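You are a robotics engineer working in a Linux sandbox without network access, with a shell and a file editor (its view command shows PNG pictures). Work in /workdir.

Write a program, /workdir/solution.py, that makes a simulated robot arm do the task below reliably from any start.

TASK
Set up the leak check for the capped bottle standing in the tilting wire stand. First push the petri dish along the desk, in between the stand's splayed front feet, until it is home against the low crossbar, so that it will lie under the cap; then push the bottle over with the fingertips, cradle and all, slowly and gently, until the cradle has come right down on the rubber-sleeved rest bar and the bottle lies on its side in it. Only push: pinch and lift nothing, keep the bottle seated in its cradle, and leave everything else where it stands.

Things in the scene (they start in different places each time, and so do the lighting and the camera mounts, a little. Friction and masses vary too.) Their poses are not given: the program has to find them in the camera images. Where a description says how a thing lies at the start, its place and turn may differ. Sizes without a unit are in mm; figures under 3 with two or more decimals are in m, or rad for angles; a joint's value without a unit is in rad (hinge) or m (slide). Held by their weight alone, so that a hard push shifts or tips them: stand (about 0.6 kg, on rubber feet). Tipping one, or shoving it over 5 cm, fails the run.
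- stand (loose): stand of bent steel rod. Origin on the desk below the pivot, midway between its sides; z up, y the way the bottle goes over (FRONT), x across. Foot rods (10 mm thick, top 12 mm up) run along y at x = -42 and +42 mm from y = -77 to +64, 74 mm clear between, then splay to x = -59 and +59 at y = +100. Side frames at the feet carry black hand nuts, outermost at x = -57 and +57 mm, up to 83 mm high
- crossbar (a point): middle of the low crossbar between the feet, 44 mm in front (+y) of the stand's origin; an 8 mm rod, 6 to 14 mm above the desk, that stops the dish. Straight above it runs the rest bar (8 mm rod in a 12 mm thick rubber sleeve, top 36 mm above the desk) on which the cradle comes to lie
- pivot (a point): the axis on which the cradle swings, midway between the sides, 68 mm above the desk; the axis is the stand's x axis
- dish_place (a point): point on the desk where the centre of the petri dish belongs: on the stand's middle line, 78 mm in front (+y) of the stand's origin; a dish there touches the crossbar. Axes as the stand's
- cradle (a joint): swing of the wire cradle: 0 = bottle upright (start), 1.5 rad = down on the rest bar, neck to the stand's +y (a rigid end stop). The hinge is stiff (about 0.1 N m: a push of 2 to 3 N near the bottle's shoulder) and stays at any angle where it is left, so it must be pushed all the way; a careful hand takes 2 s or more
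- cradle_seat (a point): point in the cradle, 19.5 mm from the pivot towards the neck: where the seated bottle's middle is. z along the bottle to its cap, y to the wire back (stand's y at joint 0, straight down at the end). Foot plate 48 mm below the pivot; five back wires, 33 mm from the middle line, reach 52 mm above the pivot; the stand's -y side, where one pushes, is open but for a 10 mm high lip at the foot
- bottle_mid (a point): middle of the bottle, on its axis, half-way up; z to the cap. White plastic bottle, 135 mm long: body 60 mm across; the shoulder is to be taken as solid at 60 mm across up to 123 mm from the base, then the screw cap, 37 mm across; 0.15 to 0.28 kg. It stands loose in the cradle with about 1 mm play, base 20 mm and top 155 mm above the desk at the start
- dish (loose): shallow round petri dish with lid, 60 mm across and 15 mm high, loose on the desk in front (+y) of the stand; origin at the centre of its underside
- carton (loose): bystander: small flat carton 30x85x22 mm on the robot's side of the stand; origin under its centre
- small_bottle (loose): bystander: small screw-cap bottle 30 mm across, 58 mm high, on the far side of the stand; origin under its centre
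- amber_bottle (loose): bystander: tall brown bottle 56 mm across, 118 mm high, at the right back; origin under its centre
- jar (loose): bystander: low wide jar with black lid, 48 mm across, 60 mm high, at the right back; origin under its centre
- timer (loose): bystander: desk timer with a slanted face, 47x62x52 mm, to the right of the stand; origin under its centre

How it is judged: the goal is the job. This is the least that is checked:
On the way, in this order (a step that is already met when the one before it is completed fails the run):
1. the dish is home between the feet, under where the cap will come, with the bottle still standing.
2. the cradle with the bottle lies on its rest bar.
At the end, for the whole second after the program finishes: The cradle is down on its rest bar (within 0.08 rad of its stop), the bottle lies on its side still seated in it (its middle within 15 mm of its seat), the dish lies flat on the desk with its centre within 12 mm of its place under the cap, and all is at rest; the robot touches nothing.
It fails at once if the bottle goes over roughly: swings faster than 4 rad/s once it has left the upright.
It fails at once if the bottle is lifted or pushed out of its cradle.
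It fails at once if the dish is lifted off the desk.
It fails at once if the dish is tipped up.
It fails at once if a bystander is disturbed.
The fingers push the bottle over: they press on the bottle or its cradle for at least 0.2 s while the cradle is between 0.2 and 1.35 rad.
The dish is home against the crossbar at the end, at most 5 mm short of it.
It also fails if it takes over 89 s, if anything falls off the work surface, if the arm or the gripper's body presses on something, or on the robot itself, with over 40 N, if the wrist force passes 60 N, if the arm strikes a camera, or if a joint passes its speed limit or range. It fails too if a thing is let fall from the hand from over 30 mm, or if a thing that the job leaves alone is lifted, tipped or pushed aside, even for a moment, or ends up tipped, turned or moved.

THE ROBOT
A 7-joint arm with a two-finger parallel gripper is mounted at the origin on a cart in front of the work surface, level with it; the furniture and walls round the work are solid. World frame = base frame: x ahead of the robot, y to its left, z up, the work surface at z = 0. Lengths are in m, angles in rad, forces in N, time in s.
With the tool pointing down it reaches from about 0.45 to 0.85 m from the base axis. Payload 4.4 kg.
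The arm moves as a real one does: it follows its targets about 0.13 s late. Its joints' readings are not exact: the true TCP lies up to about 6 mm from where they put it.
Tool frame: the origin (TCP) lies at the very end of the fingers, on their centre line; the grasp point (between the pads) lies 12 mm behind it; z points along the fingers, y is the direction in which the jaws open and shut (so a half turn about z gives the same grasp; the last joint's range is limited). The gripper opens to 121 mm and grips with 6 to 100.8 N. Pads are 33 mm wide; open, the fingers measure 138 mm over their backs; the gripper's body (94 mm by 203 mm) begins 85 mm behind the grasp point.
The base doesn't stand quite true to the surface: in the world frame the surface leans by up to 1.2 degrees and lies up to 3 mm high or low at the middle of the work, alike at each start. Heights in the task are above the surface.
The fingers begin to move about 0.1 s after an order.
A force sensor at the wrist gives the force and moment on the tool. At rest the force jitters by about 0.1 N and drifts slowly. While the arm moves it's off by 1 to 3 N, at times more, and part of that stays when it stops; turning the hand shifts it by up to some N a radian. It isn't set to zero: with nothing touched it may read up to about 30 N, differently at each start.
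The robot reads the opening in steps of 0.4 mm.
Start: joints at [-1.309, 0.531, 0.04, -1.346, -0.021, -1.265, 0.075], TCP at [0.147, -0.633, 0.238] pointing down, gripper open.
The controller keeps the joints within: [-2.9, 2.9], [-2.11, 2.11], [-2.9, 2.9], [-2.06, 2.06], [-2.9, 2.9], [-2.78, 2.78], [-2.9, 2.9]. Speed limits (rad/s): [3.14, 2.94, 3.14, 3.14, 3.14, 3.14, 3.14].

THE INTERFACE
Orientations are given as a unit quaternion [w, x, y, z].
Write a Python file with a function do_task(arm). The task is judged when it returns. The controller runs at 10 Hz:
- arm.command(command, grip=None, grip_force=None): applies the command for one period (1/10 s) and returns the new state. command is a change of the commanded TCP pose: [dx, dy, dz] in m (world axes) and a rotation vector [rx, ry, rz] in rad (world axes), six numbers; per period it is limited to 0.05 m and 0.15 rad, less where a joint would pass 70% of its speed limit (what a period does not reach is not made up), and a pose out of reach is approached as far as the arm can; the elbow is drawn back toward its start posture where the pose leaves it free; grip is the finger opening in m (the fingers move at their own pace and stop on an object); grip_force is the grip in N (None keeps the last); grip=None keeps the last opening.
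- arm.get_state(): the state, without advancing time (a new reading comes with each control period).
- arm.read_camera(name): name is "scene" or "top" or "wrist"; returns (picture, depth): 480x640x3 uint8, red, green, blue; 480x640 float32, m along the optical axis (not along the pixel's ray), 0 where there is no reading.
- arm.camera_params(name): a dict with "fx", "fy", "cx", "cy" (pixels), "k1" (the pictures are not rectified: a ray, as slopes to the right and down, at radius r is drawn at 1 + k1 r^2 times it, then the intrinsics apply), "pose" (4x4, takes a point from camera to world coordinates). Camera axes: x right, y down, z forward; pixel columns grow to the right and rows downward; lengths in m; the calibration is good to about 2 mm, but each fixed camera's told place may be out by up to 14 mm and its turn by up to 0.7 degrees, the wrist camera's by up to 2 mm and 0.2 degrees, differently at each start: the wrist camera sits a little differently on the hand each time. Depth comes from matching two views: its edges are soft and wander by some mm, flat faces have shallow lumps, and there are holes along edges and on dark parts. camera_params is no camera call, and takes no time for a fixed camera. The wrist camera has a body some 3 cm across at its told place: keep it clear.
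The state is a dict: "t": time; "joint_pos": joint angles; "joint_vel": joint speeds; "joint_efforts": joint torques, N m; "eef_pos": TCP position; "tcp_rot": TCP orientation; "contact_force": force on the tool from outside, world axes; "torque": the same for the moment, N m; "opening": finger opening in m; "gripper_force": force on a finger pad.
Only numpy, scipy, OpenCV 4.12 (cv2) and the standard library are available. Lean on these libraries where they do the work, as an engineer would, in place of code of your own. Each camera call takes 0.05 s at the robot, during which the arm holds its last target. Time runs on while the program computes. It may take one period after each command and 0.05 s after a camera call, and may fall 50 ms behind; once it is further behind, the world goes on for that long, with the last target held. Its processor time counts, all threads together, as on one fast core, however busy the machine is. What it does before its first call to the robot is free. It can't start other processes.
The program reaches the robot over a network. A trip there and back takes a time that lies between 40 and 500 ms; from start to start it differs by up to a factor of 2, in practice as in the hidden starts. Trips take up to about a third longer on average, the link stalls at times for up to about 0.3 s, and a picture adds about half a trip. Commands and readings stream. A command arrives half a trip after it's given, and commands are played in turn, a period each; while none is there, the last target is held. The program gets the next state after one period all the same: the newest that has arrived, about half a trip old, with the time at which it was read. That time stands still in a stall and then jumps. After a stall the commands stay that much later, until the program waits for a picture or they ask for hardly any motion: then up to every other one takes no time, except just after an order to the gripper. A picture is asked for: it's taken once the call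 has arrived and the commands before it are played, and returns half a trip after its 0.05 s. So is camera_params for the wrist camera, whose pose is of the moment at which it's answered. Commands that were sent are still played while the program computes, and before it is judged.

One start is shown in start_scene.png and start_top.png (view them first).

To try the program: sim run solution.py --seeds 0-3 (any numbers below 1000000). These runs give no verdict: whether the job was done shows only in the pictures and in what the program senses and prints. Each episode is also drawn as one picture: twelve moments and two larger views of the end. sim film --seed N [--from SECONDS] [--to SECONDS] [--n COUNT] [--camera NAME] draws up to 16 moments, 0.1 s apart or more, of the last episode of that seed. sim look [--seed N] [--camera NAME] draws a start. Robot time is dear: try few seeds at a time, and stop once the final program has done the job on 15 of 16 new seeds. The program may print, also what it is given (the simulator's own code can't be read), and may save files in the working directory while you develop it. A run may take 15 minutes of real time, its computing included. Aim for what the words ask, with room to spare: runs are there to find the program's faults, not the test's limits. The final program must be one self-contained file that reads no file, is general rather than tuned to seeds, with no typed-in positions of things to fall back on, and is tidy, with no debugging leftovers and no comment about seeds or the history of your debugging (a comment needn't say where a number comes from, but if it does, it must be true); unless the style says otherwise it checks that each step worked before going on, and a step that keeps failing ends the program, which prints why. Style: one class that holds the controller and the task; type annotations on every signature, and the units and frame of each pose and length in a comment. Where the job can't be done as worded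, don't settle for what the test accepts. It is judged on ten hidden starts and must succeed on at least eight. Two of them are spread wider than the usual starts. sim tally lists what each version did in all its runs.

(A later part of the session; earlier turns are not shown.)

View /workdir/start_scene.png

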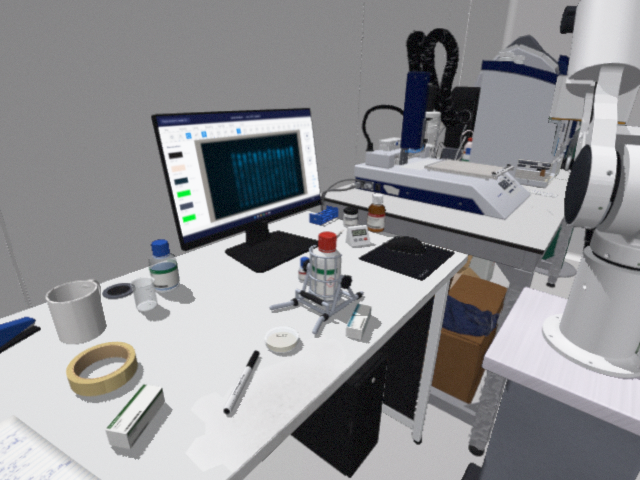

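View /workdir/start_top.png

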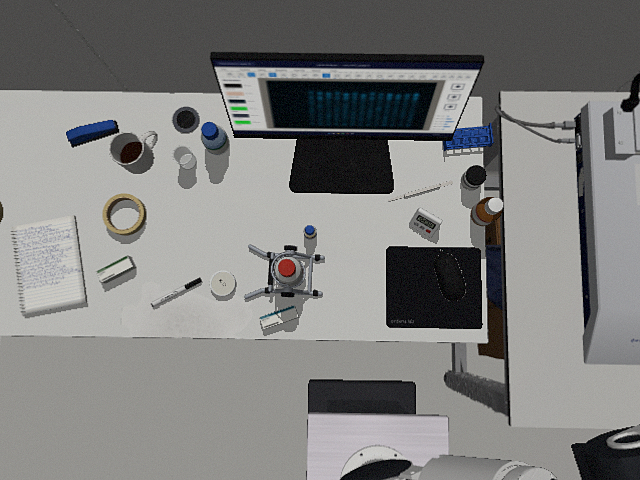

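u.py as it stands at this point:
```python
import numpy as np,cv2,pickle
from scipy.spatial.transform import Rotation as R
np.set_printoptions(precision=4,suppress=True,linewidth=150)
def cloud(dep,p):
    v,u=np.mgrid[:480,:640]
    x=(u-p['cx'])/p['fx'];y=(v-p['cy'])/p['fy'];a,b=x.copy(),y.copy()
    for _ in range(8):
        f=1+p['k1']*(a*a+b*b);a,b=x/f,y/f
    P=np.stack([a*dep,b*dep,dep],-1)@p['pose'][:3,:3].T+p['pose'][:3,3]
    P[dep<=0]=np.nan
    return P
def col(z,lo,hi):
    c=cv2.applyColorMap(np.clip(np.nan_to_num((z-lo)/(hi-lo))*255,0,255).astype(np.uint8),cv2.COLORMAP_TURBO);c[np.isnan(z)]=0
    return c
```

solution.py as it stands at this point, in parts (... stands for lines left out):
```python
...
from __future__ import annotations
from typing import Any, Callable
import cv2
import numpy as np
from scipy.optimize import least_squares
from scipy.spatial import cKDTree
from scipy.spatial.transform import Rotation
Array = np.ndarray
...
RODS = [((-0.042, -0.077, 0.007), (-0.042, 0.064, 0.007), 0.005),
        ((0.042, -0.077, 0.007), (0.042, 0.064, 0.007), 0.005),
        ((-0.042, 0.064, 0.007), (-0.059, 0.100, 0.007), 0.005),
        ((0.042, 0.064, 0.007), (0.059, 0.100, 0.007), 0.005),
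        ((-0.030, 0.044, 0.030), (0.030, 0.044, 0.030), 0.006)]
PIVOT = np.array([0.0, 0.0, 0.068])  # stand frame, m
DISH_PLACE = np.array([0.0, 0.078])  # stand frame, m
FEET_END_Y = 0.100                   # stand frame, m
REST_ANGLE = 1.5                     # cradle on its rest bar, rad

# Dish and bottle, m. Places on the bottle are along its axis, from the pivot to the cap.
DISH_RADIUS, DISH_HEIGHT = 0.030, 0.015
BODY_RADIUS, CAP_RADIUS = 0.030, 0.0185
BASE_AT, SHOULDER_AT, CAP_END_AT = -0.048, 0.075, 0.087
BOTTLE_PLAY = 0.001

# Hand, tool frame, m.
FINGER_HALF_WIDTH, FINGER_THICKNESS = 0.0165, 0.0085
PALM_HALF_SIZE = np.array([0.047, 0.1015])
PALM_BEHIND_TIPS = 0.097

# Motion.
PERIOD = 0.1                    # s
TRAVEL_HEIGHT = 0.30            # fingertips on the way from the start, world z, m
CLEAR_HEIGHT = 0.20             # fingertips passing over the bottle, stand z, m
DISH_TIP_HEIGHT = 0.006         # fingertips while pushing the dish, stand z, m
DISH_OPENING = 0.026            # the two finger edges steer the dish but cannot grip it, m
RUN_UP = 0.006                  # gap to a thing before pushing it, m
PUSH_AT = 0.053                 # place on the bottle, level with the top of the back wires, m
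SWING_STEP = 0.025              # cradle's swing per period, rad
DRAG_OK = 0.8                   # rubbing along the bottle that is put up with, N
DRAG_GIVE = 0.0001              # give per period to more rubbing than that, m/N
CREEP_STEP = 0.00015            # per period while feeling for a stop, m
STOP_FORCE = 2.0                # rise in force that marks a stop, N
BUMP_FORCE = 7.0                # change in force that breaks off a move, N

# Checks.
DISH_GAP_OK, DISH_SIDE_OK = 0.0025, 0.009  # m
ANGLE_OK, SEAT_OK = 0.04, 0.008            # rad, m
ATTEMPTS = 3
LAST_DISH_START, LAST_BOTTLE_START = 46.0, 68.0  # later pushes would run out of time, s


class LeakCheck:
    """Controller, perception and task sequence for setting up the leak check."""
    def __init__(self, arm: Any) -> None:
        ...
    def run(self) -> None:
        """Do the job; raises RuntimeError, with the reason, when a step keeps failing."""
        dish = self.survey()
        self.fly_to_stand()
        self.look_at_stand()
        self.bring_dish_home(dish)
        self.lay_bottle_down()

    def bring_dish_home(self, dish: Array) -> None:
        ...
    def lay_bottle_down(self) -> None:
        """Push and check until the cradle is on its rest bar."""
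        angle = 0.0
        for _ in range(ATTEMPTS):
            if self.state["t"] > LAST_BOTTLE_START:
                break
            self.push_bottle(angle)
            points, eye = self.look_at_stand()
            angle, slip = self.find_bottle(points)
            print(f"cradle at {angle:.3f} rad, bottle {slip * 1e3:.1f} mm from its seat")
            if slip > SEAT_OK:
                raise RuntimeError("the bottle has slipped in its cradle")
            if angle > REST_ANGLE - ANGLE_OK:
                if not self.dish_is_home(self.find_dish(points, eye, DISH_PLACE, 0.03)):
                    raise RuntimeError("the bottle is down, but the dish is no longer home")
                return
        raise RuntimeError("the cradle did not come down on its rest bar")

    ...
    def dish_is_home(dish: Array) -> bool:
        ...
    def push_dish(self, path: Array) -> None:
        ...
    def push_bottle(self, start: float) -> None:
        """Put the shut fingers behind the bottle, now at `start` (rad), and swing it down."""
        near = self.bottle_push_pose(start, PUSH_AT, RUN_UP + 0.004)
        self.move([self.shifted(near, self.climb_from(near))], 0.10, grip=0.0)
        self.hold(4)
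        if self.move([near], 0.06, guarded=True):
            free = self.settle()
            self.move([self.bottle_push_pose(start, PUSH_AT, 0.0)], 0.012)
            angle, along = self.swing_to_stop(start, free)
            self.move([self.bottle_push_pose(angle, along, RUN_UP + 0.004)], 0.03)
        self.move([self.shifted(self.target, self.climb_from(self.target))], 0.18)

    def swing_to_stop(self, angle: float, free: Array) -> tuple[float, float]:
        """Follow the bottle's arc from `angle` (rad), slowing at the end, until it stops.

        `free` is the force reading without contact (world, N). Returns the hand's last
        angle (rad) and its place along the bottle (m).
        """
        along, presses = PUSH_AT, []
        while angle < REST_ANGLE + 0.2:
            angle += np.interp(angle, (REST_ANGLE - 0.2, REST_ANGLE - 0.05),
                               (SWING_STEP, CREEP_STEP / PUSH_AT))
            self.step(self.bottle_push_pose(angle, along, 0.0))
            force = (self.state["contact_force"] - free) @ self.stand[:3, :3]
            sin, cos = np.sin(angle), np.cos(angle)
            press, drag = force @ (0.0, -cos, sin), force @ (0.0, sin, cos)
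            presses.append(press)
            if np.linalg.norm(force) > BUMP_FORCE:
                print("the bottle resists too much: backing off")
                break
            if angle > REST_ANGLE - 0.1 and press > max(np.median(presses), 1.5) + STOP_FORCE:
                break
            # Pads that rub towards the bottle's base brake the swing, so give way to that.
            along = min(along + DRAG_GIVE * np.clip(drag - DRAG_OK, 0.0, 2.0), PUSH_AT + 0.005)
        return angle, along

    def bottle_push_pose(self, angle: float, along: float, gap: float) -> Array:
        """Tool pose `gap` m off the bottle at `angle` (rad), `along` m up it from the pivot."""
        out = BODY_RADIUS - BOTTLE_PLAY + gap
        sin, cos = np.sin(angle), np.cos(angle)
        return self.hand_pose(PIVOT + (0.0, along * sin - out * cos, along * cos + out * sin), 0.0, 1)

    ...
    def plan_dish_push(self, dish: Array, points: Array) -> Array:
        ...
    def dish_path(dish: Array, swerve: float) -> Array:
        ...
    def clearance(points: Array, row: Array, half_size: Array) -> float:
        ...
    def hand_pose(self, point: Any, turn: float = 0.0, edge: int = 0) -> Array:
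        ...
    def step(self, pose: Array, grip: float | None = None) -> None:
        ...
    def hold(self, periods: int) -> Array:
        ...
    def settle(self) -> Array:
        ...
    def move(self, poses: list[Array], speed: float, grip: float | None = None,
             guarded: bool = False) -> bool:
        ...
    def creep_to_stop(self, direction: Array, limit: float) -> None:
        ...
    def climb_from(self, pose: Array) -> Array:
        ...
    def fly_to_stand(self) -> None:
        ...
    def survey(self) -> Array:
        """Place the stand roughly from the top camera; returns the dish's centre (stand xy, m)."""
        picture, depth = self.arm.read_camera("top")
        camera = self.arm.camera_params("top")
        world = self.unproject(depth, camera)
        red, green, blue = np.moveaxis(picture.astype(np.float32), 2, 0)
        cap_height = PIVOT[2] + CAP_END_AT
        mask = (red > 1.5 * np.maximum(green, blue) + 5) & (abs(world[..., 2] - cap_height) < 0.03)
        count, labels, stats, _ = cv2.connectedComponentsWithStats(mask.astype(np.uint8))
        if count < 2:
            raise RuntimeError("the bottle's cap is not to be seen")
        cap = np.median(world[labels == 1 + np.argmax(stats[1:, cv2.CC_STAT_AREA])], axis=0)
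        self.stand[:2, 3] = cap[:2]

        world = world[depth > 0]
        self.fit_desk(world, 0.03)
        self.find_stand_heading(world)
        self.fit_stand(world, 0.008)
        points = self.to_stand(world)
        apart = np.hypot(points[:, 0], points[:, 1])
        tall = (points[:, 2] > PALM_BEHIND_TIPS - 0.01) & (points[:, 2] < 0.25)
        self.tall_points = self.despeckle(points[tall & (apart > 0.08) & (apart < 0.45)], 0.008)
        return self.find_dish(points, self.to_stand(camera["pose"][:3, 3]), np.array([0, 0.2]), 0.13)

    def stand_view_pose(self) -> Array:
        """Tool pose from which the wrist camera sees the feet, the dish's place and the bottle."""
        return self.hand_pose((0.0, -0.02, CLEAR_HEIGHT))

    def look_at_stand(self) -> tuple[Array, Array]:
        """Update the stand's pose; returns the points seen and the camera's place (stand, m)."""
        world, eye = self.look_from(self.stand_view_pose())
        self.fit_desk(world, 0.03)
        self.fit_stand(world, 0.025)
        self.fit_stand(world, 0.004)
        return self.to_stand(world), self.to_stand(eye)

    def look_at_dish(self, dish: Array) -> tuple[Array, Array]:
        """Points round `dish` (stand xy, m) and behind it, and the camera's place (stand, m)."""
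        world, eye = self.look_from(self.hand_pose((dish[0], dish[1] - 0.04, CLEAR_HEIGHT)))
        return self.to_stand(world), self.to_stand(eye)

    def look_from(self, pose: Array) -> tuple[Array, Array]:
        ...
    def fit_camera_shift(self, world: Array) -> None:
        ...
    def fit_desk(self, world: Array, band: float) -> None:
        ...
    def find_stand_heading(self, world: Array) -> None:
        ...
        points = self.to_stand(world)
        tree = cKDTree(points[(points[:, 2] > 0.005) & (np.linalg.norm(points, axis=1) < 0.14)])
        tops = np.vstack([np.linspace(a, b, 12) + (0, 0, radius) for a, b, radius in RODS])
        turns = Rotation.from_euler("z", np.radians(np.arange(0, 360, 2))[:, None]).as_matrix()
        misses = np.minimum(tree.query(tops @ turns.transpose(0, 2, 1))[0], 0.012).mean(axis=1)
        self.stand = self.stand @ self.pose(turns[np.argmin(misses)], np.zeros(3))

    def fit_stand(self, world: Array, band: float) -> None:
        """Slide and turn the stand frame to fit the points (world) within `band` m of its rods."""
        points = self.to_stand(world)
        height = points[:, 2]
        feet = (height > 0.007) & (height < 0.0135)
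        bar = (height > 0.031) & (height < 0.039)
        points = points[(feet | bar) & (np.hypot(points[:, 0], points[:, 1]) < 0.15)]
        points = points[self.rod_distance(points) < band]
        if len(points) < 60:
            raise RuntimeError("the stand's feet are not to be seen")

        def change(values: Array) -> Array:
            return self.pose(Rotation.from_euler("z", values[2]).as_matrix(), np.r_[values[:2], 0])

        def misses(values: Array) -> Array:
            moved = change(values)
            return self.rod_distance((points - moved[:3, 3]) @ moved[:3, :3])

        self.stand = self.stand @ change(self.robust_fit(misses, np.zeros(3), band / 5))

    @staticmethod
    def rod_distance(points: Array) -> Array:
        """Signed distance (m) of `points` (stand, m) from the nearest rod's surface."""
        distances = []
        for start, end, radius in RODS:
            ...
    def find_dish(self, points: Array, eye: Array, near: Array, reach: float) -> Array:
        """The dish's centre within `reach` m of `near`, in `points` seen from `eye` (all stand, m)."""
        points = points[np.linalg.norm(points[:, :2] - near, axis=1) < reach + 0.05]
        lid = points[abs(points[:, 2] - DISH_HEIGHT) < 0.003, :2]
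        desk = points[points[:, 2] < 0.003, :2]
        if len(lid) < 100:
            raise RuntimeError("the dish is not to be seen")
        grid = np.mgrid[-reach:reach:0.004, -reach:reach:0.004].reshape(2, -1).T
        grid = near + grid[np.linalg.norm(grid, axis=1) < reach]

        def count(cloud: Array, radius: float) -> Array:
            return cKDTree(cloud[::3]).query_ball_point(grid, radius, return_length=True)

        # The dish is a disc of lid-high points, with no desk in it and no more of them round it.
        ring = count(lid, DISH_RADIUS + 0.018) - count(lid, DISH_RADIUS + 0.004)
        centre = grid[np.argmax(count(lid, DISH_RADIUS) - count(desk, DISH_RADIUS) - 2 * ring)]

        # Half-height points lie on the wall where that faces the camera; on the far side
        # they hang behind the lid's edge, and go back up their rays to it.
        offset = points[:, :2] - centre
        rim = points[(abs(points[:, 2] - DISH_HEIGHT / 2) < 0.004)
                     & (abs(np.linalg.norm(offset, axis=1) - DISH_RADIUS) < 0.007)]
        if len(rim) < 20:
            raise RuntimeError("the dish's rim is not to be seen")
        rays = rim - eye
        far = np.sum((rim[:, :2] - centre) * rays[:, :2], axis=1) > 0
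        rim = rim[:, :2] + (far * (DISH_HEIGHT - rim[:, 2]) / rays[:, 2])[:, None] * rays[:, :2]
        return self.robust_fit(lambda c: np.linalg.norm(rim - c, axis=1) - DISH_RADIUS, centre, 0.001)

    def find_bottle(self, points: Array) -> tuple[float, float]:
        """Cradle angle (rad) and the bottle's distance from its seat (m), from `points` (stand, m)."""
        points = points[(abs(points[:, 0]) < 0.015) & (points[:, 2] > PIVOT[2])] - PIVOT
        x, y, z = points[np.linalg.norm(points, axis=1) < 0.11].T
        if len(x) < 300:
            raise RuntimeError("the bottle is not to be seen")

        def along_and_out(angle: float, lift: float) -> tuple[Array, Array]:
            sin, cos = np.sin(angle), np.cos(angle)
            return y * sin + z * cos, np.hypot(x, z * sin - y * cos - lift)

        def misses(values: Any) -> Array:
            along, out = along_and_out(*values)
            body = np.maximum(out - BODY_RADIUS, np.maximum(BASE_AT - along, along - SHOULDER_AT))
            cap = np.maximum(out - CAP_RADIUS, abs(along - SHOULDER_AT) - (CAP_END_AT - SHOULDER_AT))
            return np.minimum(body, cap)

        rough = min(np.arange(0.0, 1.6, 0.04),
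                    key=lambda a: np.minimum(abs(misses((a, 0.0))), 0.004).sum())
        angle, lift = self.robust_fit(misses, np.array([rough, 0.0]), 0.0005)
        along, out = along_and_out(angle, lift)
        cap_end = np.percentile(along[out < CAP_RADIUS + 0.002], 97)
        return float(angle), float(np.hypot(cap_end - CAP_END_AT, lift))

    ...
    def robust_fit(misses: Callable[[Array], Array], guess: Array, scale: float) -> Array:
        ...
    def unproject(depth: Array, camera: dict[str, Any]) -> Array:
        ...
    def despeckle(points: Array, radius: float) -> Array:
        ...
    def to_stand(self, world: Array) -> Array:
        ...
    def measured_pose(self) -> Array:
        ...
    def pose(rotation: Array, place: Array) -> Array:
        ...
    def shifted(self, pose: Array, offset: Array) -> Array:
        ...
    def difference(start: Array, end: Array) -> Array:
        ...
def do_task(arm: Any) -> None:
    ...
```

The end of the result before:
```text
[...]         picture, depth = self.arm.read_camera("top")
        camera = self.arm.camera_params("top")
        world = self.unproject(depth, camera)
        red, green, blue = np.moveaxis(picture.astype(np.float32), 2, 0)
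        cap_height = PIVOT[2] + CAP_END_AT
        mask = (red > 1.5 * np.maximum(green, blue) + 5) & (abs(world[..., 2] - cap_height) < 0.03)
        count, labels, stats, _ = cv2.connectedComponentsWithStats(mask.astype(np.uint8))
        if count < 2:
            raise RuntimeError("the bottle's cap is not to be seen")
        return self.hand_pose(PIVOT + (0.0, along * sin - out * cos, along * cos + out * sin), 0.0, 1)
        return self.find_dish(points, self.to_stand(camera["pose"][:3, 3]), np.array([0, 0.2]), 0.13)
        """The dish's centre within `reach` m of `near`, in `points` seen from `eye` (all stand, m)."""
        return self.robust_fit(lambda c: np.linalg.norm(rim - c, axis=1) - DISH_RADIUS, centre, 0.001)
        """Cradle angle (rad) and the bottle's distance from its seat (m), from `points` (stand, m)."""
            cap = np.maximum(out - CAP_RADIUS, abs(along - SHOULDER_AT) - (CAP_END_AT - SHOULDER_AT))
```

```bash
cd /workdir; cat > off2.py <<'E'
from u import *
import solution as S,glob
rng=np.random.default_rng(0)
for f in glob.glob('data/run_*.pkl'):
    Lg,Pc=pickle.load(open(f,'rb'))
    class A:
        def get_state(s): return Lg[0][0]
    L=S.LeakCheck(A());n,(im,dep),p=Pc[1];w=L.unproject(dep,p)[dep>0]
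    L.stand=Lg[100][2].copy();L.fit_stand(w,.004);ref=L.stand.copy();bad=[]
    for a in np.arange(0,6.28,.4):
        L.stand=ref@L.pose(R.from_euler('z',rng.uniform(-.08,.08)).as_matrix(),np.array([.035*np.cos(a),.035*np.sin(a),rng.uniform(-.02,.02)]))
        L.look_from=lambda pose:(w,p['pose'][:3,3]);L.look_at_stand()
        e=np.linalg.norm(L.stand[:3,3]-ref[:3,3])*1e3
        if e>.7: bad.append((round(a,1),round(e,1)))
    print(f,Lg[0][2][:2,3]*1e3-ref[:2,3]*1e3,bad)
E
python3 off2.py
```

```text
data/run_44250.pkl [ 7.9639 -0.0347] [(np.float64(2.8), np.float64(0.9)), (np.float64(3.2), np.float64(0.9)), (np.float64(3.6), np.float64(1.1))]
data/run_51795.pkl [6.0231 9.867 ] [(np.float64(0.0), np.float64(44.7)), (np.float64(0.4), np.float64(44.0)), (np.float64(2.8), np.float64(1.8)), (np.float64(3.2), np.float64(1.4)), (np.float64(3.6), np.float64(0.8)), (np.float64(6.0), np.float64(18.8))]
data/run_46612.pkl [12.3729  6.2241] [(np.float64(2.4), np.float64(0.8)), (np.float64(2.8), np.float64(0.9)), (np.float64(3.2), np.float64(0.9)), (np.float64(3.6), np.float64(1.1))]
data/run_48482.pkl [ 5.3955 -5.7116] [(np.float64(0.0), np.float64(0.7)), (np.float64(0.4), np.float64(1.4))]
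data/run_53303.pkl [4.1817 1.1075] [(np.float64(0.0), np.float64(50.7)), (np.float64(0.4), np.float64(43.6)), (np.float64(3.2), np.float64(1.1)), (np.float64(3.6), np.float64(0.9)), (np.float64(6.0), np.float64(1.2))]
data/run_50434.pkl [-5.015   6.5203] []
```

```bash
cd /workdir; python3 - <<'E'
s=open('solution.py').read()
def rep(a,b):
    global s
    assert a in s,a
    s=s.replace(a,b)
rep("        self.fly_to_stand()\n        self.look_at_stand()\n","        self.fly_to_stand()\n        self.look_at_stand(from_cap=True)\n")
a=s.index('    def look_at_stand(');b=s.index('    def look_at_dish')
s=s[:a]+'''    def look_at_stand(self, from_cap: bool = False) -> tuple[Array, Array]:
        """Update the stand's pose; returns the points seen and the camera's place (stand, m).

        With `from_cap` the fit starts under the standing bottle's cap, not at the last pose.
        """
        world, eye = self.look_from(self.stand_view_pose())
        self.fit_desk(world, 0.03)
        if from_cap:
            points = self.to_stand(world)
            cap = points[(abs(points[:, 2] - CAP_HEIGHT) < 0.004)
                         & (np.hypot(points[:, 0], points[:, 1]) < 0.07), :2]
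            if len(cap) < 200:
                raise RuntimeError("the wrist camera does not see the bottle's cap")
            self.stand = self.stand @ self.pose(np.eye(3), np.r_[np.median(cap, axis=0), 0.0])
        self.fit_stand(world, 0.015)
        if self.fit_stand(world, 0.004) > 0.001:
            raise RuntimeError("the stand's rods do not match what the wrist camera sees")
        return self.to_stand(world), self.to_stand(eye)

'''+s[b:]
rep('''    def fit_stand(self, world: Array, band: float) -> None:
        """Slide and turn the stand frame to fit the points (world) within `band` m of its rods."""
''','''    def fit_stand(self, world: Array, band: float) -> float:
        """Slide and turn the stand frame to fit the points (world) within `band` m of its rods.

        Returns the median distance left between those points and the rods (m).
        """
''')
rep('''        self.stand = self.stand @ change(self.robust_fit(misses, np.zeros(3), band / 5))
''','''        best = self.robust_fit(misses, np.zeros(3), band / 5)
        self.stand = self.stand @ change(best)
        return float(np.median(abs(misses(best))))
''')
rep("        cap_height = PIVOT[2] + CAP_END_AT\n","");rep("- cap_height)","- CAP_HEIGHT)")
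rep("BOTTLE_PLAY = 0.001\n","BOTTLE_PLAY = 0.001\nCAP_HEIGHT = PIVOT[2] + CAP_END_AT  # top of the standing bottle, stand z\n")
rep("grip=0.0)","grip=BOTTLE_OPENING)")
rep("RUN_UP = ","BOTTLE_OPENING = 0.002          # all but shut, m\nRUN_UP = ")
rep('''        return self.hand_pose(PIVOT + (0.0, along * sin - out * cos, along * cos + out * sin), 0.0, 1)
''','''        contact = PIVOT + (0.0, along * sin - out * cos, along * cos + out * sin)
        return self.hand_pose(contact, edge=1)
''')
rep('''        return self.find_dish(points, self.to_stand(camera["pose"][:3, 3]), np.array([0, 0.2]), 0.13)
''','''        eye = self.to_stand(camera["pose"][:3, 3])
        return self.find_dish(points, eye, np.array([0.0, 2 * FEET_END_Y]), 0.14)
''')
rep("in `points` seen from `eye` (all stand, m).","in `points` seen from `eye` (stand, m).")
rep('''        return self.robust_fit(lambda c: np.linalg.norm(rim - c, axis=1) - DISH_RADIUS, centre, 0.001)
''','''        return self.robust_fit(lambda c: np.linalg.norm(rim - c, axis=1) - DISH_RADIUS,
                               centre, 0.001)
''')
rep("Cradle angle (rad) and the bottle's distance from its seat (m), from `points` (stand, m).","Cradle angle (rad) and the bottle's distance from its seat (m) in `points` (stand, m).")
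rep('''            cap = np.maximum(out - CAP_RADIUS, abs(along - SHOULDER_AT) - (CAP_END_AT - SHOULDER_AT))
''','''            cap = np.maximum(out - CAP_RADIUS, np.maximum(BASE_AT - along, along - CAP_END_AT))
''')
open('solution.py','w').write(s)
E
sed -i 's/L.look_at_stand()/L.look_at_stand(True)/; s/if e>.7/if e>1.0/' off2.py
cat >> off2.py <<'E'
    for n,(im,dep),p in Pc[3:]:
        w=L.unproject(dep,p)[dep>0];L.stand=ref.copy();L.fit_desk(w,.03);L.fit_stand(w,.015);r=L.fit_stand(w,.004);print('   res %.2f'%(r*1e3),np.round(L.find_bottle(L.to_stand(w)),4),end='')
    print()
E
python3 off2.py; awk 'length>100' solution.py
```

```text
data/run_44250.pkl [ 7.9639 -0.0347] []
   res 0.63 [0.0049 0.0022]   res 0.65 [1.5125 0.0022]
data/run_51795.pkl [6.0231 9.867 ] []
   res 0.65 [0.0055 0.0021]   res 0.58 [1.5108 0.002 ]
data/run_46612.pkl [12.3729  6.2241] []
   res 0.60 [0.0035 0.0021]   res 0.59 [1.5115 0.0018]
data/run_48482.pkl [ 5.3955 -5.7116] []
   res 0.60 [0.0083 0.0025]   res 0.64 [1.5109 0.002 ]
data/run_53303.pkl [4.1817 1.1075] []
   res 0.64 [0.0048 0.0023]   res 0.62 [0.7412 0.0011]   res 0.63 [1.5122 0.0019]
data/run_50434.pkl [-5.015   6.5203] []
   res 0.61 [0.0036 0.0022]   res 0.69 [-0.0188  0.0025]   res 0.63 [-0.0041  0.0018]   res 0.61 [1.5091 0.0018]
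```

```bash
cd /workdir; sed -i 's/if self.fit_stand(world, 0.004) > 0.001:/if self.fit_stand(world, 0.004) > 0.0013:/' solution.py; sim run solution.py --seeds 1000-1007 | grep -v printed | sed 's/(forces.*limit)//'
```

```text
seed 1000: ran (53.64 s, 0.14 s of it while the program computed)
  peaks : {'wrist_N': 7.77, 'joint_speed': 0.13}
    dish -0.4 mm from the crossbar, -3.0 mm off the middle
    cradle at 1.511 rad, bottle 1.9 mm from its seat
    dish -0.5 mm from the crossbar, -2.7 mm off the middle
    done: the dish is home and the bottle lies over it
seed 1001: ran (50.95 s, 0.12 s of it while the program computed)
  peaks : {'wrist_N': 6.58, 'joint_speed': 0.13}
    dish 0.2 mm from the crossbar, -2.0 mm off the middle
    cradle at 1.510 rad, bottle 1.2 mm from its seat
    dish 0.3 mm from the crossbar, -1.9 mm off the middle
    done: the dish is home and the bottle lies over it
seed 1002: ran (51.16 s, 0.13 s of it while the program computed)
  peaks : {'wrist_N': 8.17, 'joint_speed': 0.13}
    dish -0.4 mm from the crossbar, -3.2 mm off the middle
    the bottle resists too much: backing off
    cradle at 1.510 rad, bottle 2.2 mm from its seat
    dish -0.6 mm from the crossbar, -3.1 mm off the middle
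    done: the dish is home and the bottle lies over it
seed 1003: ran (52.14 s, 0.13 s of it while the program computed)
  peaks : {'wrist_N': 6.34, 'joint_speed': 0.14}
    dish -0.1 mm from the crossbar, -2.2 mm off the middle
    cradle at 1.512 rad, bottle 2.4 mm from its seat
    dish -0.7 mm from the crossbar, -2.2 mm off the middle
    done: the dish is home and the bottle lies over it
seed 1004: ran (54.2 s, 0.14 s of it while the program computed)
  peaks : {'wrist_N': 6.87, 'joint_speed': 0.13}
    dish -0.6 mm from the crossbar, -2.7 mm off the middle
    cradle at 1.511 rad, bottle 2.0 mm from its seat
    dish -0.5 mm from the crossbar, -2.9 mm off the middle
    done: the dish is home and the bottle lies over it
seed 1005: ran (52.52 s, 0.13 s of it while the program computed)
  peaks : {'wrist_N': 7.17, 'joint_speed': 0.13}
    dish -0.0 mm from the crossbar, -3.0 mm off the middle
    cradle at 1.512 rad, bottle 2.0 mm from its seat
    dish -0.0 mm from the crossbar, -2.8 mm off the middle
    done: the dish is home and the bottle lies over it
seed 1006: ran (48.26 s, 0.13 s of it while the program computed)
  peaks : {'wrist_N': 6.2, 'joint_speed': 0.13}
    dish 0.0 mm from the crossbar, -3.4 mm off the middle
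    cradle at 1.509 rad, bottle 2.2 mm from its seat
    dish -0.4 mm from the crossbar, -3.3 mm off the middle
    done: the dish is home and the bottle lies over it
seed 1007: ran (48.87 s, 0.12 s of it while the program computed)
  peaks : {'wrist_N': 5.81, 'joint_speed': 0.13}
    dish -0.6 mm from the crossbar, -3.2 mm off the middle
    cradle at 1.510 rad, bottle 2.0 mm from its seat
    dish -0.5 mm from the crossbar, -3.5 mm off the middle
    done: the dish is home and the bottle lies over it
seed 1000 drawn, picture: /workdir/pics/film_24_1000.png
seed 1001 drawn, picture: /workdir/pics/film_24_1001.png
seed 1002 drawn, picture: /workdir/pics/film_24_1002.png
seed 1003 drawn, picture: /workdir/pics/film_24_1003.png
seed 1004 drawn, picture: /workdir/pics/film_24_1004.png
seed 1005 drawn, picture: /workdir/pics/film_24_1005.png
seed 1006 drawn, picture: /workdir/pics/film_24_1006.png
seed 1007 drawn, picture: /workdir/pics/film_24_1007.png
8 run
```

```bash
cd /workdir; sim run solution.py --seeds 1008-1015 | grep -v printed | sed 's/(forces.*limit)//'; sim tally; python3 -c "
from u import *
import glob
c=[]
for s in range(1000,1016):
    im=cv2.imread(glob.glob(f'pics/film_*_{s}.png')[0]);c.append(im[700:1000,100:500])
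cv2.imwrite('m.png',np.vstack([np.hstack(c[i:i+4]) for i in range(0,16,4)]))"
```

View /workdir/m.png

```text
seed 1008: ran (48.53 s, 0.15 s of it while the program computed)
  peaks : {'wrist_N': 3.92, 'joint_speed': 0.12}
    dish -0.2 mm from the crossbar, -4.0 mm off the middle
    cradle at 1.462 rad, bottle 1.2 mm from its seat
    dish -0.4 mm from the crossbar, -4.0 mm off the middle
    done: the dish is home and the bottle lies over it
seed 1009: ran (50.58 s, 0.13 s of it while the program computed)
  peaks : {'wrist_N': 6.98, 'joint_speed': 0.13}
    dish -0.2 mm from the crossbar, -4.0 mm off the middle
    cradle at 1.514 rad, bottle 1.5 mm from its seat
    dish -0.3 mm from the crossbar, -4.0 mm off the middle
    done: the dish is home and the bottle lies over it
seed 1010: ran (52.13 s, 0.13 s of it while the program computed)
  peaks : {'wrist_N': 6.54, 'joint_speed': 0.13}
    dish 0.0 mm from the crossbar, -1.9 mm off the middle
    cradle at 1.509 rad, bottle 1.6 mm from its seat
    dish -0.2 mm from the crossbar, -2.0 mm off the middle
    done: the dish is home and the bottle lies over it
seed 1011: ran (50.1 s, 0.13 s of it while the program computed)
  peaks : {'wrist_N': 6.92, 'joint_speed': 0.13}
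    dish -0.5 mm from the crossbar, -2.8 mm off the middle
    cradle at 1.511 rad, bottle 1.9 mm from its seat
    dish -0.1 mm from the crossbar, -2.7 mm off the middle
    done: the dish is home and the bottle lies over it
seed 1012: ran (53.0 s, 0.12 s of it while the program computed)
  peaks : {'wrist_N': 6.86, 'joint_speed': 0.13}
    dish -0.1 mm from the crossbar, -4.5 mm off the middle
    cradle at 1.511 rad, bottle 1.8 mm from its seat
    dish -0.2 mm from the crossbar, -4.5 mm off the middle
    done: the dish is home and the bottle lies over it
seed 1013: ran (51.09 s, 0.12 s of it while the program computed)
  peaks : {'wrist_N': 6.88, 'joint_speed': 0.13}
    dish 0.3 mm from the crossbar, -3.2 mm off the middle
    cradle at 1.509 rad, bottle 2.1 mm from its seat
    dish 0.5 mm from the crossbar, -3.1 mm off the middle
    done: the dish is home and the bottle lies over it
seed 1014: ran (52.18 s, 0.14 s of it while the program computed)
  peaks : {'wrist_N': 6.78, 'joint_speed': 0.13}
    dish 0.0 mm from the crossbar, -2.7 mm off the middle
    cradle at 1.512 rad, bottle 2.2 mm from its seat
    dish -0.3 mm from the crossbar, -2.4 mm off the middle
    done: the dish is home and the bottle lies over it
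seed 1015: ran (52.07 s, 0.12 s of it while the program computed)
  peaks : {'wrist_N': 7.13, 'joint_speed': 0.13}
    dish -0.2 mm from the crossbar, -0.9 mm off the middle
    cradle at 1.512 rad, bottle 1.7 mm from its seat
    dish -0.0 mm from the crossbar, -0.7 mm off the middle
    done: the dish is home and the bottle lies over it
seed 1008 drawn, picture: /workdir/pics/film_32_1008.png
seed 1009 drawn, picture: /workdir/pics/film_32_1009.png
seed 1010 drawn, picture: /workdir/pics/film_32_1010.png
seed 1011 drawn, picture: /workdir/pics/film_32_1011.png
seed 1012 drawn, picture: /workdir/pics/film_32_1012.png
seed 1013 drawn, picture: /workdir/pics/film_32_1013.png
seed 1014 drawn, picture: /workdir/pics/film_32_1014.png
seed 1015 drawn, picture: /workdir/pics/film_32_1015.png
8 run
version 1, probe0.py: 1 runs, on seeds 0; peak wrist force 0 N, highest fall 0 mm, largest shift of a thing to be left alone 0 mm
version 2, probe1.py: 2 runs, on seeds 0,5; peak wrist force 2 N, highest fall 0 mm, largest shift of a thing to be left alone 0 mm
version 3, dev.py: 1 runs, on seeds 0; peak wrist force 10 N, highest fall 0 mm, largest shift of a thing to be left alone 0 mm
version 4, dev.py: 4 runs, on seeds 0,7-8,10; peak wrist force 8 N, highest fall 0 mm, largest shift of a thing to be left alone 0 mm
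version 5, devf.py: 2 runs, on seeds 4-5; peak wrist force 7 N, highest fall 0 mm, largest shift of a thing to be left alone 0 mm
version 6, devs.py: 6 runs, on seeds 9,13,20-22,25; peak wrist force 0 N, highest fall 0 mm, largest shift of a thing to be left alone 0 mm
version 7, solution.py as it stands: 16 runs, on seeds 1000-1015; peak wrist force 8 N, highest fall 0 mm, largest shift of a thing to be left alone 0 mm
```

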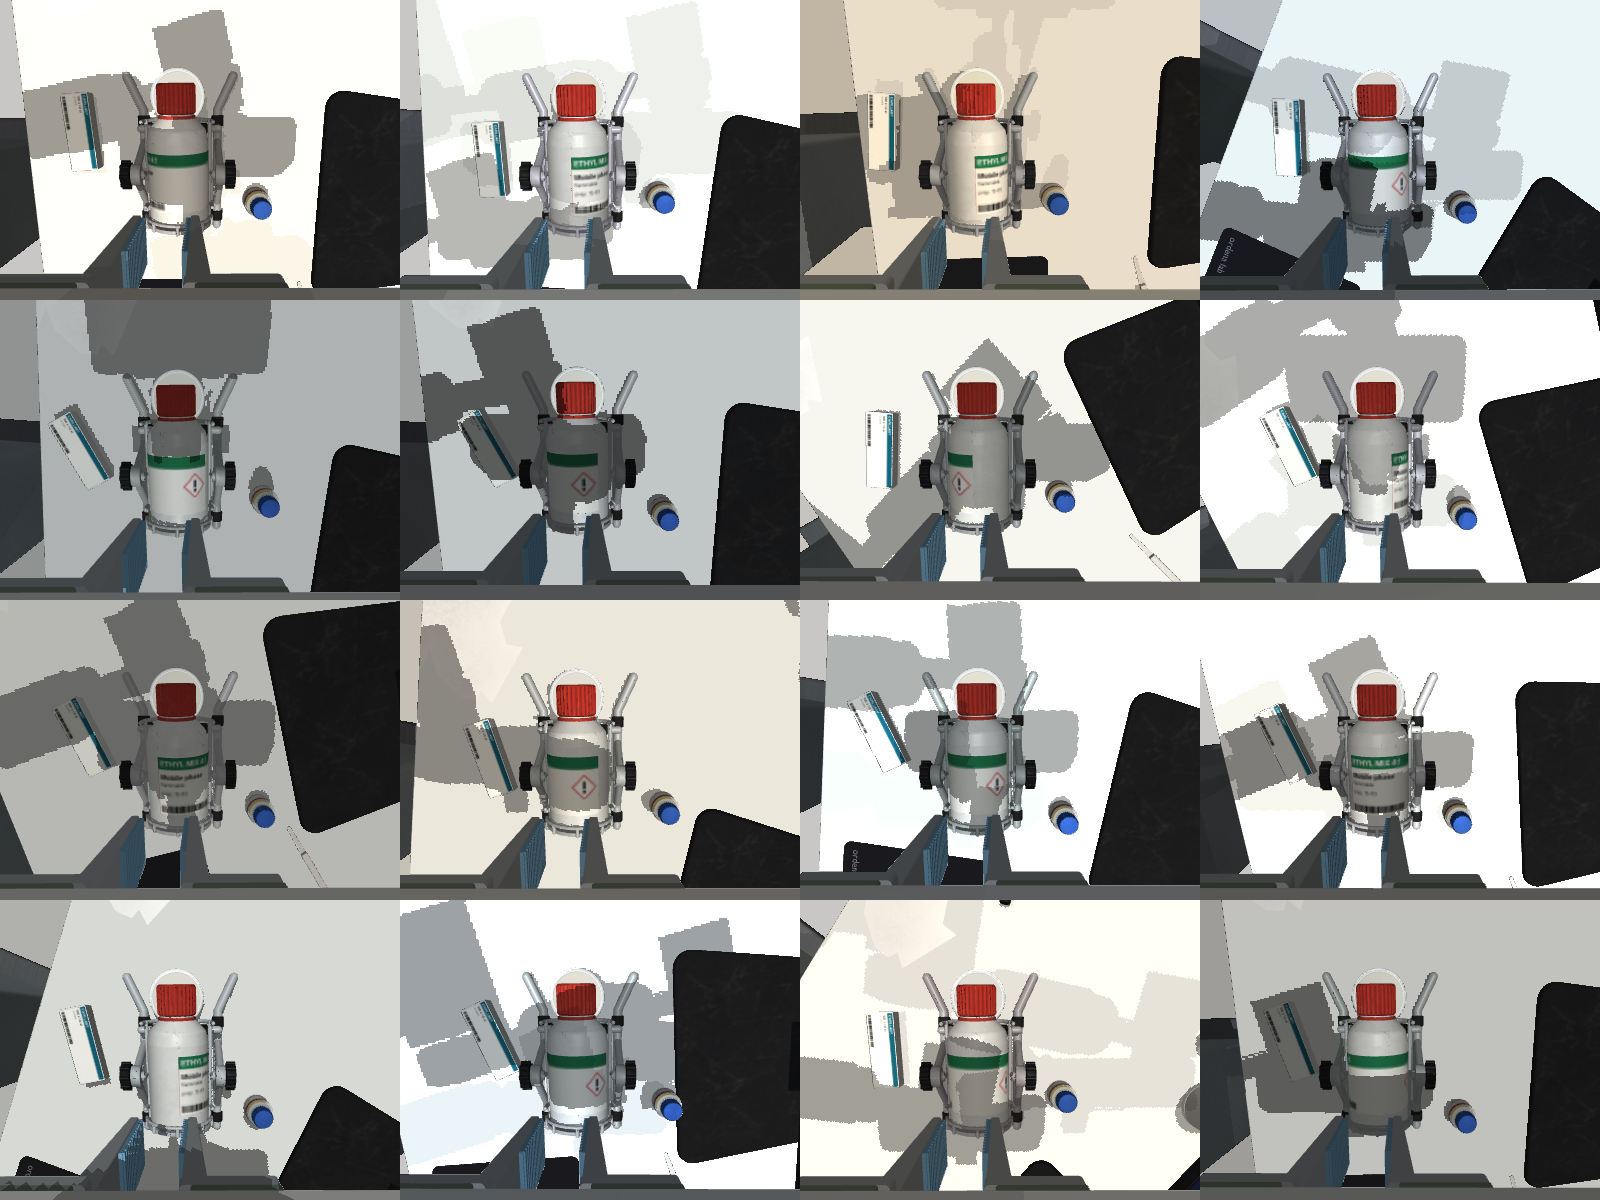

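```bash
cd /workdir; python3 - <<'E'
s=open('solution.py').read()
def rep(a,b):
    global s
    assert a in s,a
    s=s.replace(a,b)
rep("along, presses = PUSH_AT, []","along, loads = PUSH_AT, []")
rep("            presses.append(press)\n","            load = press - drag * BODY_RADIUS / along  # moment about the pivot over its lever, N\n            loads.append(load)\n")
rep("press > max(np.median(presses), 1.5)","load > max(np.median(loads), 1.5)")
rep("ANGLE_OK, SEAT_OK = 0.04, 0.008            #","ANGLE_OK, SEAT_OK = 0.005, 0.008           #")
rep("self.push_bottle(angle)","self.push_bottle(max(angle - 0.05, 0.0))")
rep("Put the shut fingers behind the bottle, now at `start` (rad), and swing it down.","Put the fingertips behind the bottle, at cradle angle `start` (rad), and swing it down.")
open('solution.py','w').write(s)
E
awk 'length>100' solution.py; cat solution.py devtail.py > dev.py;  sim run dev.py --seeds 1008 | grep -v printed | sed 's/(forces.*limit)//'
```

```text
        """Put the fingertips behind the bottle, at cradle angle `start` (rad), and swing it down."""
seed 1008: ran (50.73 s, 0.15 s of it while the program computed)
  peaks : {'wrist_N': 5.64, 'joint_speed': 0.12}
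    [7.2] stand [532.12  83.02   0.54] yaw -13.89 camshift 0.6
    [9.8] dish [-33.98 168.24] turn 22
    [24.1] creep 6.45 mm [-0.1  0.1 -0.   0.3  0.3  0.6  0.9  1.5  1.8  2.3]
    [29.2] stand [532.05  83.38   0.72] yaw -14.18 camshift 0.7
    dish -0.2 mm from the crossbar, -4.0 mm off the middle
    [45.5] swing end 1.567 along 54.9 maxF 5.0
    [[-0.5 -1.8 -1.6 -1.9 -1.4 -1.1 -0.6 -1.4 -0.7 -0.6 -0.3 -0.3 -0.4 -0.2  0.2  1.8  1.4 -0.1]
     [-0.  -0.1 -0.7  0.   2.   3.   3.3  2.2  1.5  1.7  1.9  2.1  1.6  1.9  2.3  3.2  3.1  2. ]] [2.6 2.4 2.1 2.  2.2 2.8 3.1 3.8]
    [49.3] stand [532.41  83.56   0.72] yaw -14.09 camshift 0.6
    cradle at 1.511 rad, bottle 1.8 mm from its seat
    dish -0.8 mm from the crossbar, -4.4 mm off the middle
    done: the dish is home and the bottle lies over it
    min q4 -1.826
    log 55612
seed 1008 drawn, picture: /workdir/pics/film_33_1008.png
1 run
```

```bash
cd /workdir; sed -i 's/Put the fingertips behind the bottle, at cradle angle `start` (rad), and swing it down\./Put the fingertips behind the bottle at cradle angle `start` (rad); swing it down./' solution.py; for r in 2000-2007 2008-2015; do sim run solution.py --seeds $r | grep -v -e printed -e drawn | sed 's/(forces.*limit)//'; done; sim tally | tail -1; python3 -c "
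from u import *
import glob
c=[]
for s in range(2000,2016):
    im=cv2.imread(glob.glob(f'pics/film_*_{s}.png')[0]);c.append(im[700:1000,100:500])
cv2.imwrite('m.png',np.vstack([np.hstack(c[i:i+4]) for i in range(0,16,4)]))"
```

View /workdir/m.png

```text
seed 2000: ran (51.65 s, 0.14 s of it while the program computed)
  peaks : {'wrist_N': 7.3, 'joint_speed': 0.13}
    dish 0.3 mm from the crossbar, -3.0 mm off the middle
    cradle at 1.511 rad, bottle 1.7 mm from its seat
    dish -0.1 mm from the crossbar, -2.8 mm off the middle
    done: the dish is home and the bottle lies over it
seed 2001: ran (52.18 s, 0.13 s of it while the program computed)
  peaks : {'wrist_N': 6.79, 'joint_speed': 0.12}
    dish -0.0 mm from the crossbar, -4.2 mm off the middle
    cradle at 1.512 rad, bottle 1.7 mm from its seat
    dish -0.4 mm from the crossbar, -4.0 mm off the middle
    done: the dish is home and the bottle lies over it
seed 2002: ran (50.11 s, 0.13 s of it while the program computed)
  peaks : {'wrist_N': 6.67, 'joint_speed': 0.13}
    dish -0.4 mm from the crossbar, -3.5 mm off the middle
    cradle at 1.509 rad, bottle 2.2 mm from its seat
    dish -0.3 mm from the crossbar, -3.7 mm off the middle
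    done: the dish is home and the bottle lies over it
seed 2003: ran (50.0 s, 0.13 s of it while the program computed)
  peaks : {'wrist_N': 7.7, 'joint_speed': 0.13}
    dish -0.1 mm from the crossbar, -3.5 mm off the middle
    cradle at 1.510 rad, bottle 2.4 mm from its seat
    dish -0.1 mm from the crossbar, -3.5 mm off the middle
    done: the dish is home and the bottle lies over it
seed 2004: ran (51.56 s, 0.11 s of it while the program computed)
  peaks : {'wrist_N': 6.3, 'joint_speed': 0.13}
    dish -0.3 mm from the crossbar, -3.4 mm off the middle
    cradle at 1.511 rad, bottle 1.9 mm from its seat
    dish -0.2 mm from the crossbar, -3.7 mm off the middle
    done: the dish is home and the bottle lies over it
seed 2005: ran (54.69 s, 0.11 s of it while the program computed)
  peaks : {'wrist_N': 6.91, 'joint_speed': 0.13}
    dish -0.1 mm from the crossbar, -0.7 mm off the middle
    cradle at 1.511 rad, bottle 2.9 mm from its seat
    dish -0.3 mm from the crossbar, -0.7 mm off the middle
    done: the dish is home and the bottle lies over it
seed 2006: ran (50.14 s, 0.12 s of it while the program computed)
  peaks : {'wrist_N': 6.15, 'joint_speed': 0.13}
    dish -0.1 mm from the crossbar, -4.3 mm off the middle
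    cradle at 1.510 rad, bottle 1.5 mm from its seat
    dish 0.7 mm from the crossbar, -4.7 mm off the middle
    done: the dish is home and the bottle lies over it
seed 2007: ran (51.24 s, 0.14 s of it while the program computed)
  peaks : {'wrist_N': 6.77, 'joint_speed': 0.13}
    dish -0.2 mm from the crossbar, -0.9 mm off the middle
    cradle at 1.510 rad, bottle 2.1 mm from its seat
    dish -0.3 mm from the crossbar, -1.1 mm off the middle
    done: the dish is home and the bottle lies over it
8 run
seed 2008: ran (50.25 s, 0.12 s of it while the program computed)
  peaks : {'wrist_N': 6.01, 'joint_speed': 0.13}
    dish 0.1 mm from the crossbar, -2.7 mm off the middle
    cradle at 1.512 rad, bottle 1.4 mm from its seat
    dish 0.4 mm from the crossbar, -2.5 mm off the middle
    done: the dish is home and the bottle lies over it
seed 2009: ran (48.81 s, 0.14 s of it while the program computed)
  peaks : {'wrist_N': 5.2, 'joint_speed': 0.13}
    dish -0.4 mm from the crossbar, -1.9 mm off the middle
    cradle at 1.511 rad, bottle 2.4 mm from its seat
    dish -0.6 mm from the crossbar, -1.9 mm off the middle
    done: the dish is home and the bottle lies over it
seed 2010: ran (49.9 s, 0.13 s of it while the program computed)
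  peaks : {'wrist_N': 7.43, 'joint_speed': 0.13}
    dish 0.2 mm from the crossbar, -3.0 mm off the middle
    cradle at 1.513 rad, bottle 1.9 mm from its seat
    dish 0.2 mm from the crossbar, -3.2 mm off the middle
    done: the dish is home and the bottle lies over it
seed 2011: ran (50.74 s, 0.12 s of it while the program computed)
  peaks : {'wrist_N': 9.82, 'joint_speed': 0.13}
    dish -0.2 mm from the crossbar, -2.3 mm off the middle
    the bottle resists too much: backing off
    cradle at 1.513 rad, bottle 1.4 mm from its seat
    dish -0.1 mm from the crossbar, -2.1 mm off the middle
    done: the dish is home and the bottle lies over it
seed 2012: ran (53.37 s, 0.12 s of it while the program computed)
  peaks : {'wrist_N': 7.47, 'joint_speed': 0.12}
    dish -0.1 mm from the crossbar, -3.1 mm off the middle
    cradle at 1.512 rad, bottle 1.3 mm from its seat
    dish 0.3 mm from the crossbar, -3.0 mm off the middle
    done: the dish is home and the bottle lies over it
seed 2013: ran (51.06 s, 0.12 s of it while the program computed)
  peaks : {'wrist_N': 7.02, 'joint_speed': 0.14}
    dish 0.1 mm from the crossbar, -2.3 mm off the middle
    cradle at 1.511 rad, bottle 1.4 mm from its seat
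    dish -0.1 mm from the crossbar, -2.4 mm off the middle
    done: the dish is home and the bottle lies over it
seed 2014: ran (49.24 s, 0.13 s of it while the program computed)
  peaks : {'wrist_N': 6.27, 'joint_speed': 0.13}
    dish -0.3 mm from the crossbar, -2.1 mm off the middle
    cradle at 1.509 rad, bottle 2.6 mm from its seat
    dish -0.4 mm from the crossbar, -1.9 mm off the middle
    done: the dish is home and the bottle lies over it
seed 2015: ran (54.31 s, 0.11 s of it while the program computed)
  peaks : {'wrist_N': 6.15, 'joint_speed': 0.13}
    dish -0.2 mm from the crossbar, -3.4 mm off the middle
    cradle at 1.510 rad, bottle 2.2 mm from its seat
    dish -0.1 mm from the crossbar, -3.0 mm off the middle
    done: the dish is home and the bottle lies over it
8 run
version 9, solution.py as it stands: 16 runs, on seeds 2000-2015; peak wrist force 10 N, highest fall 0 mm, largest shift of a thing to be left alone 0 mm
```

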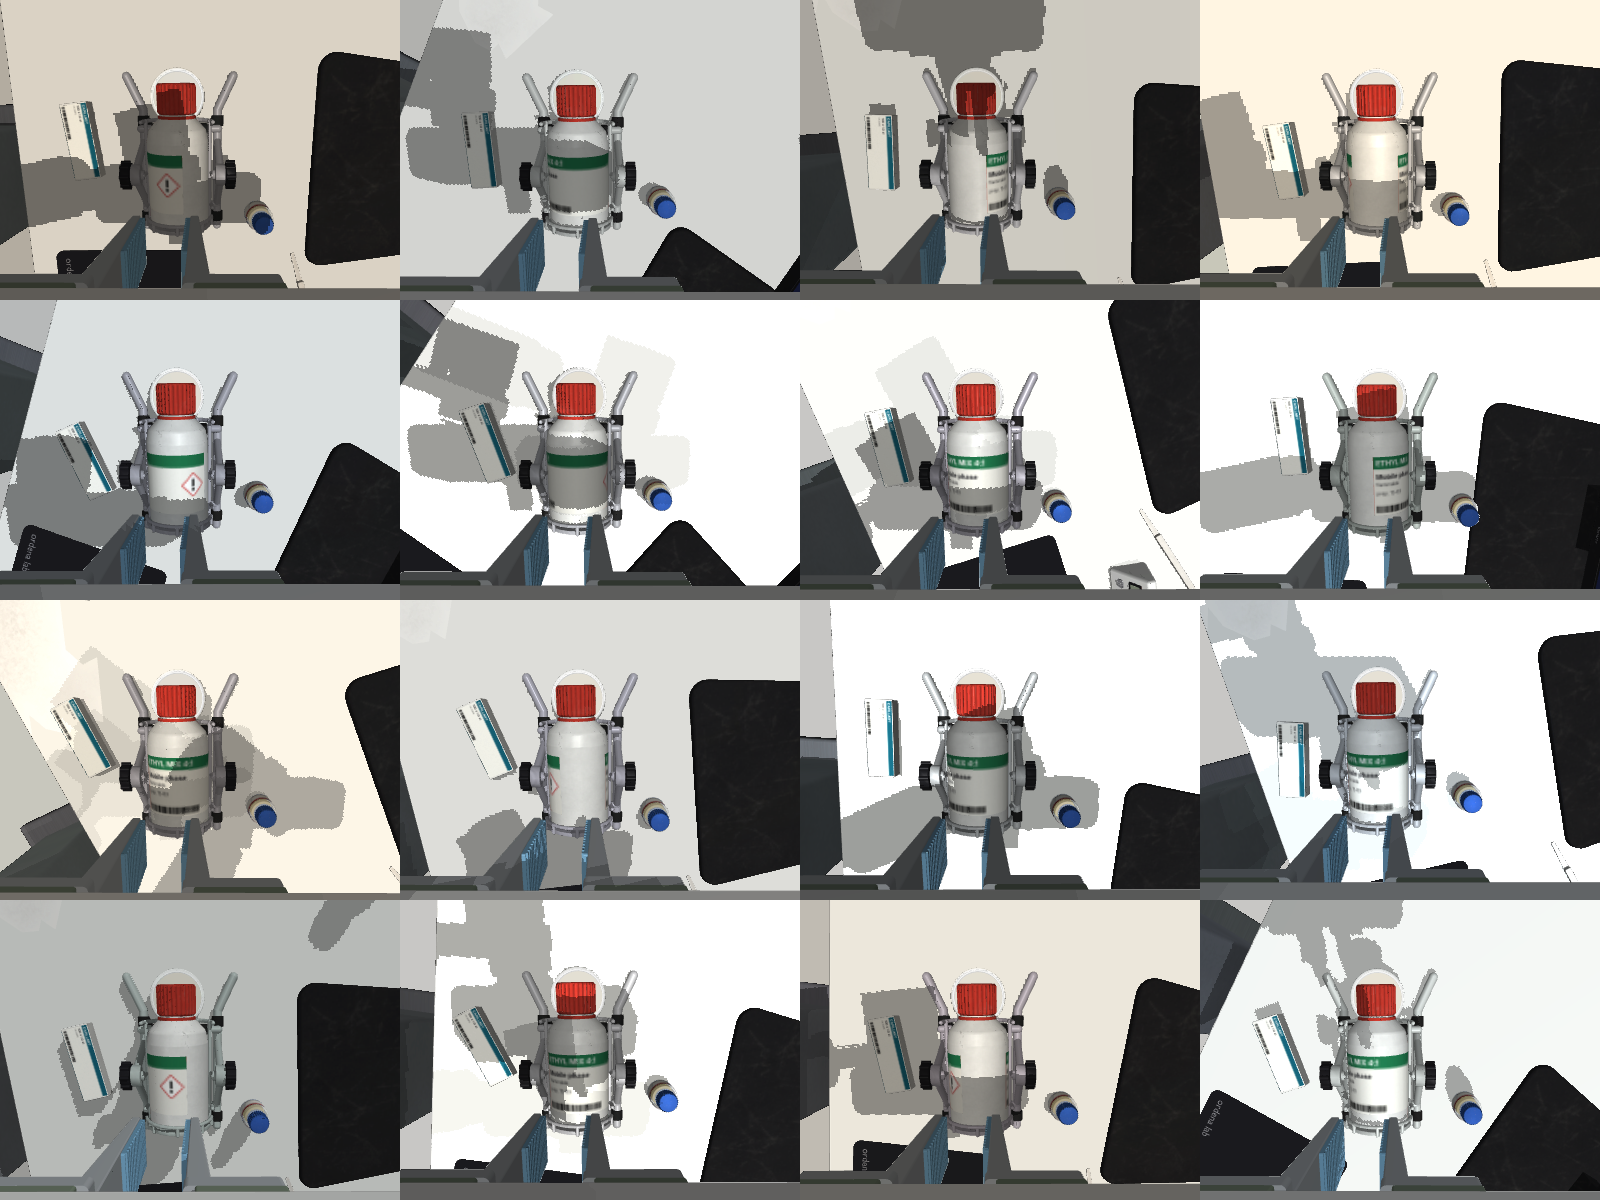

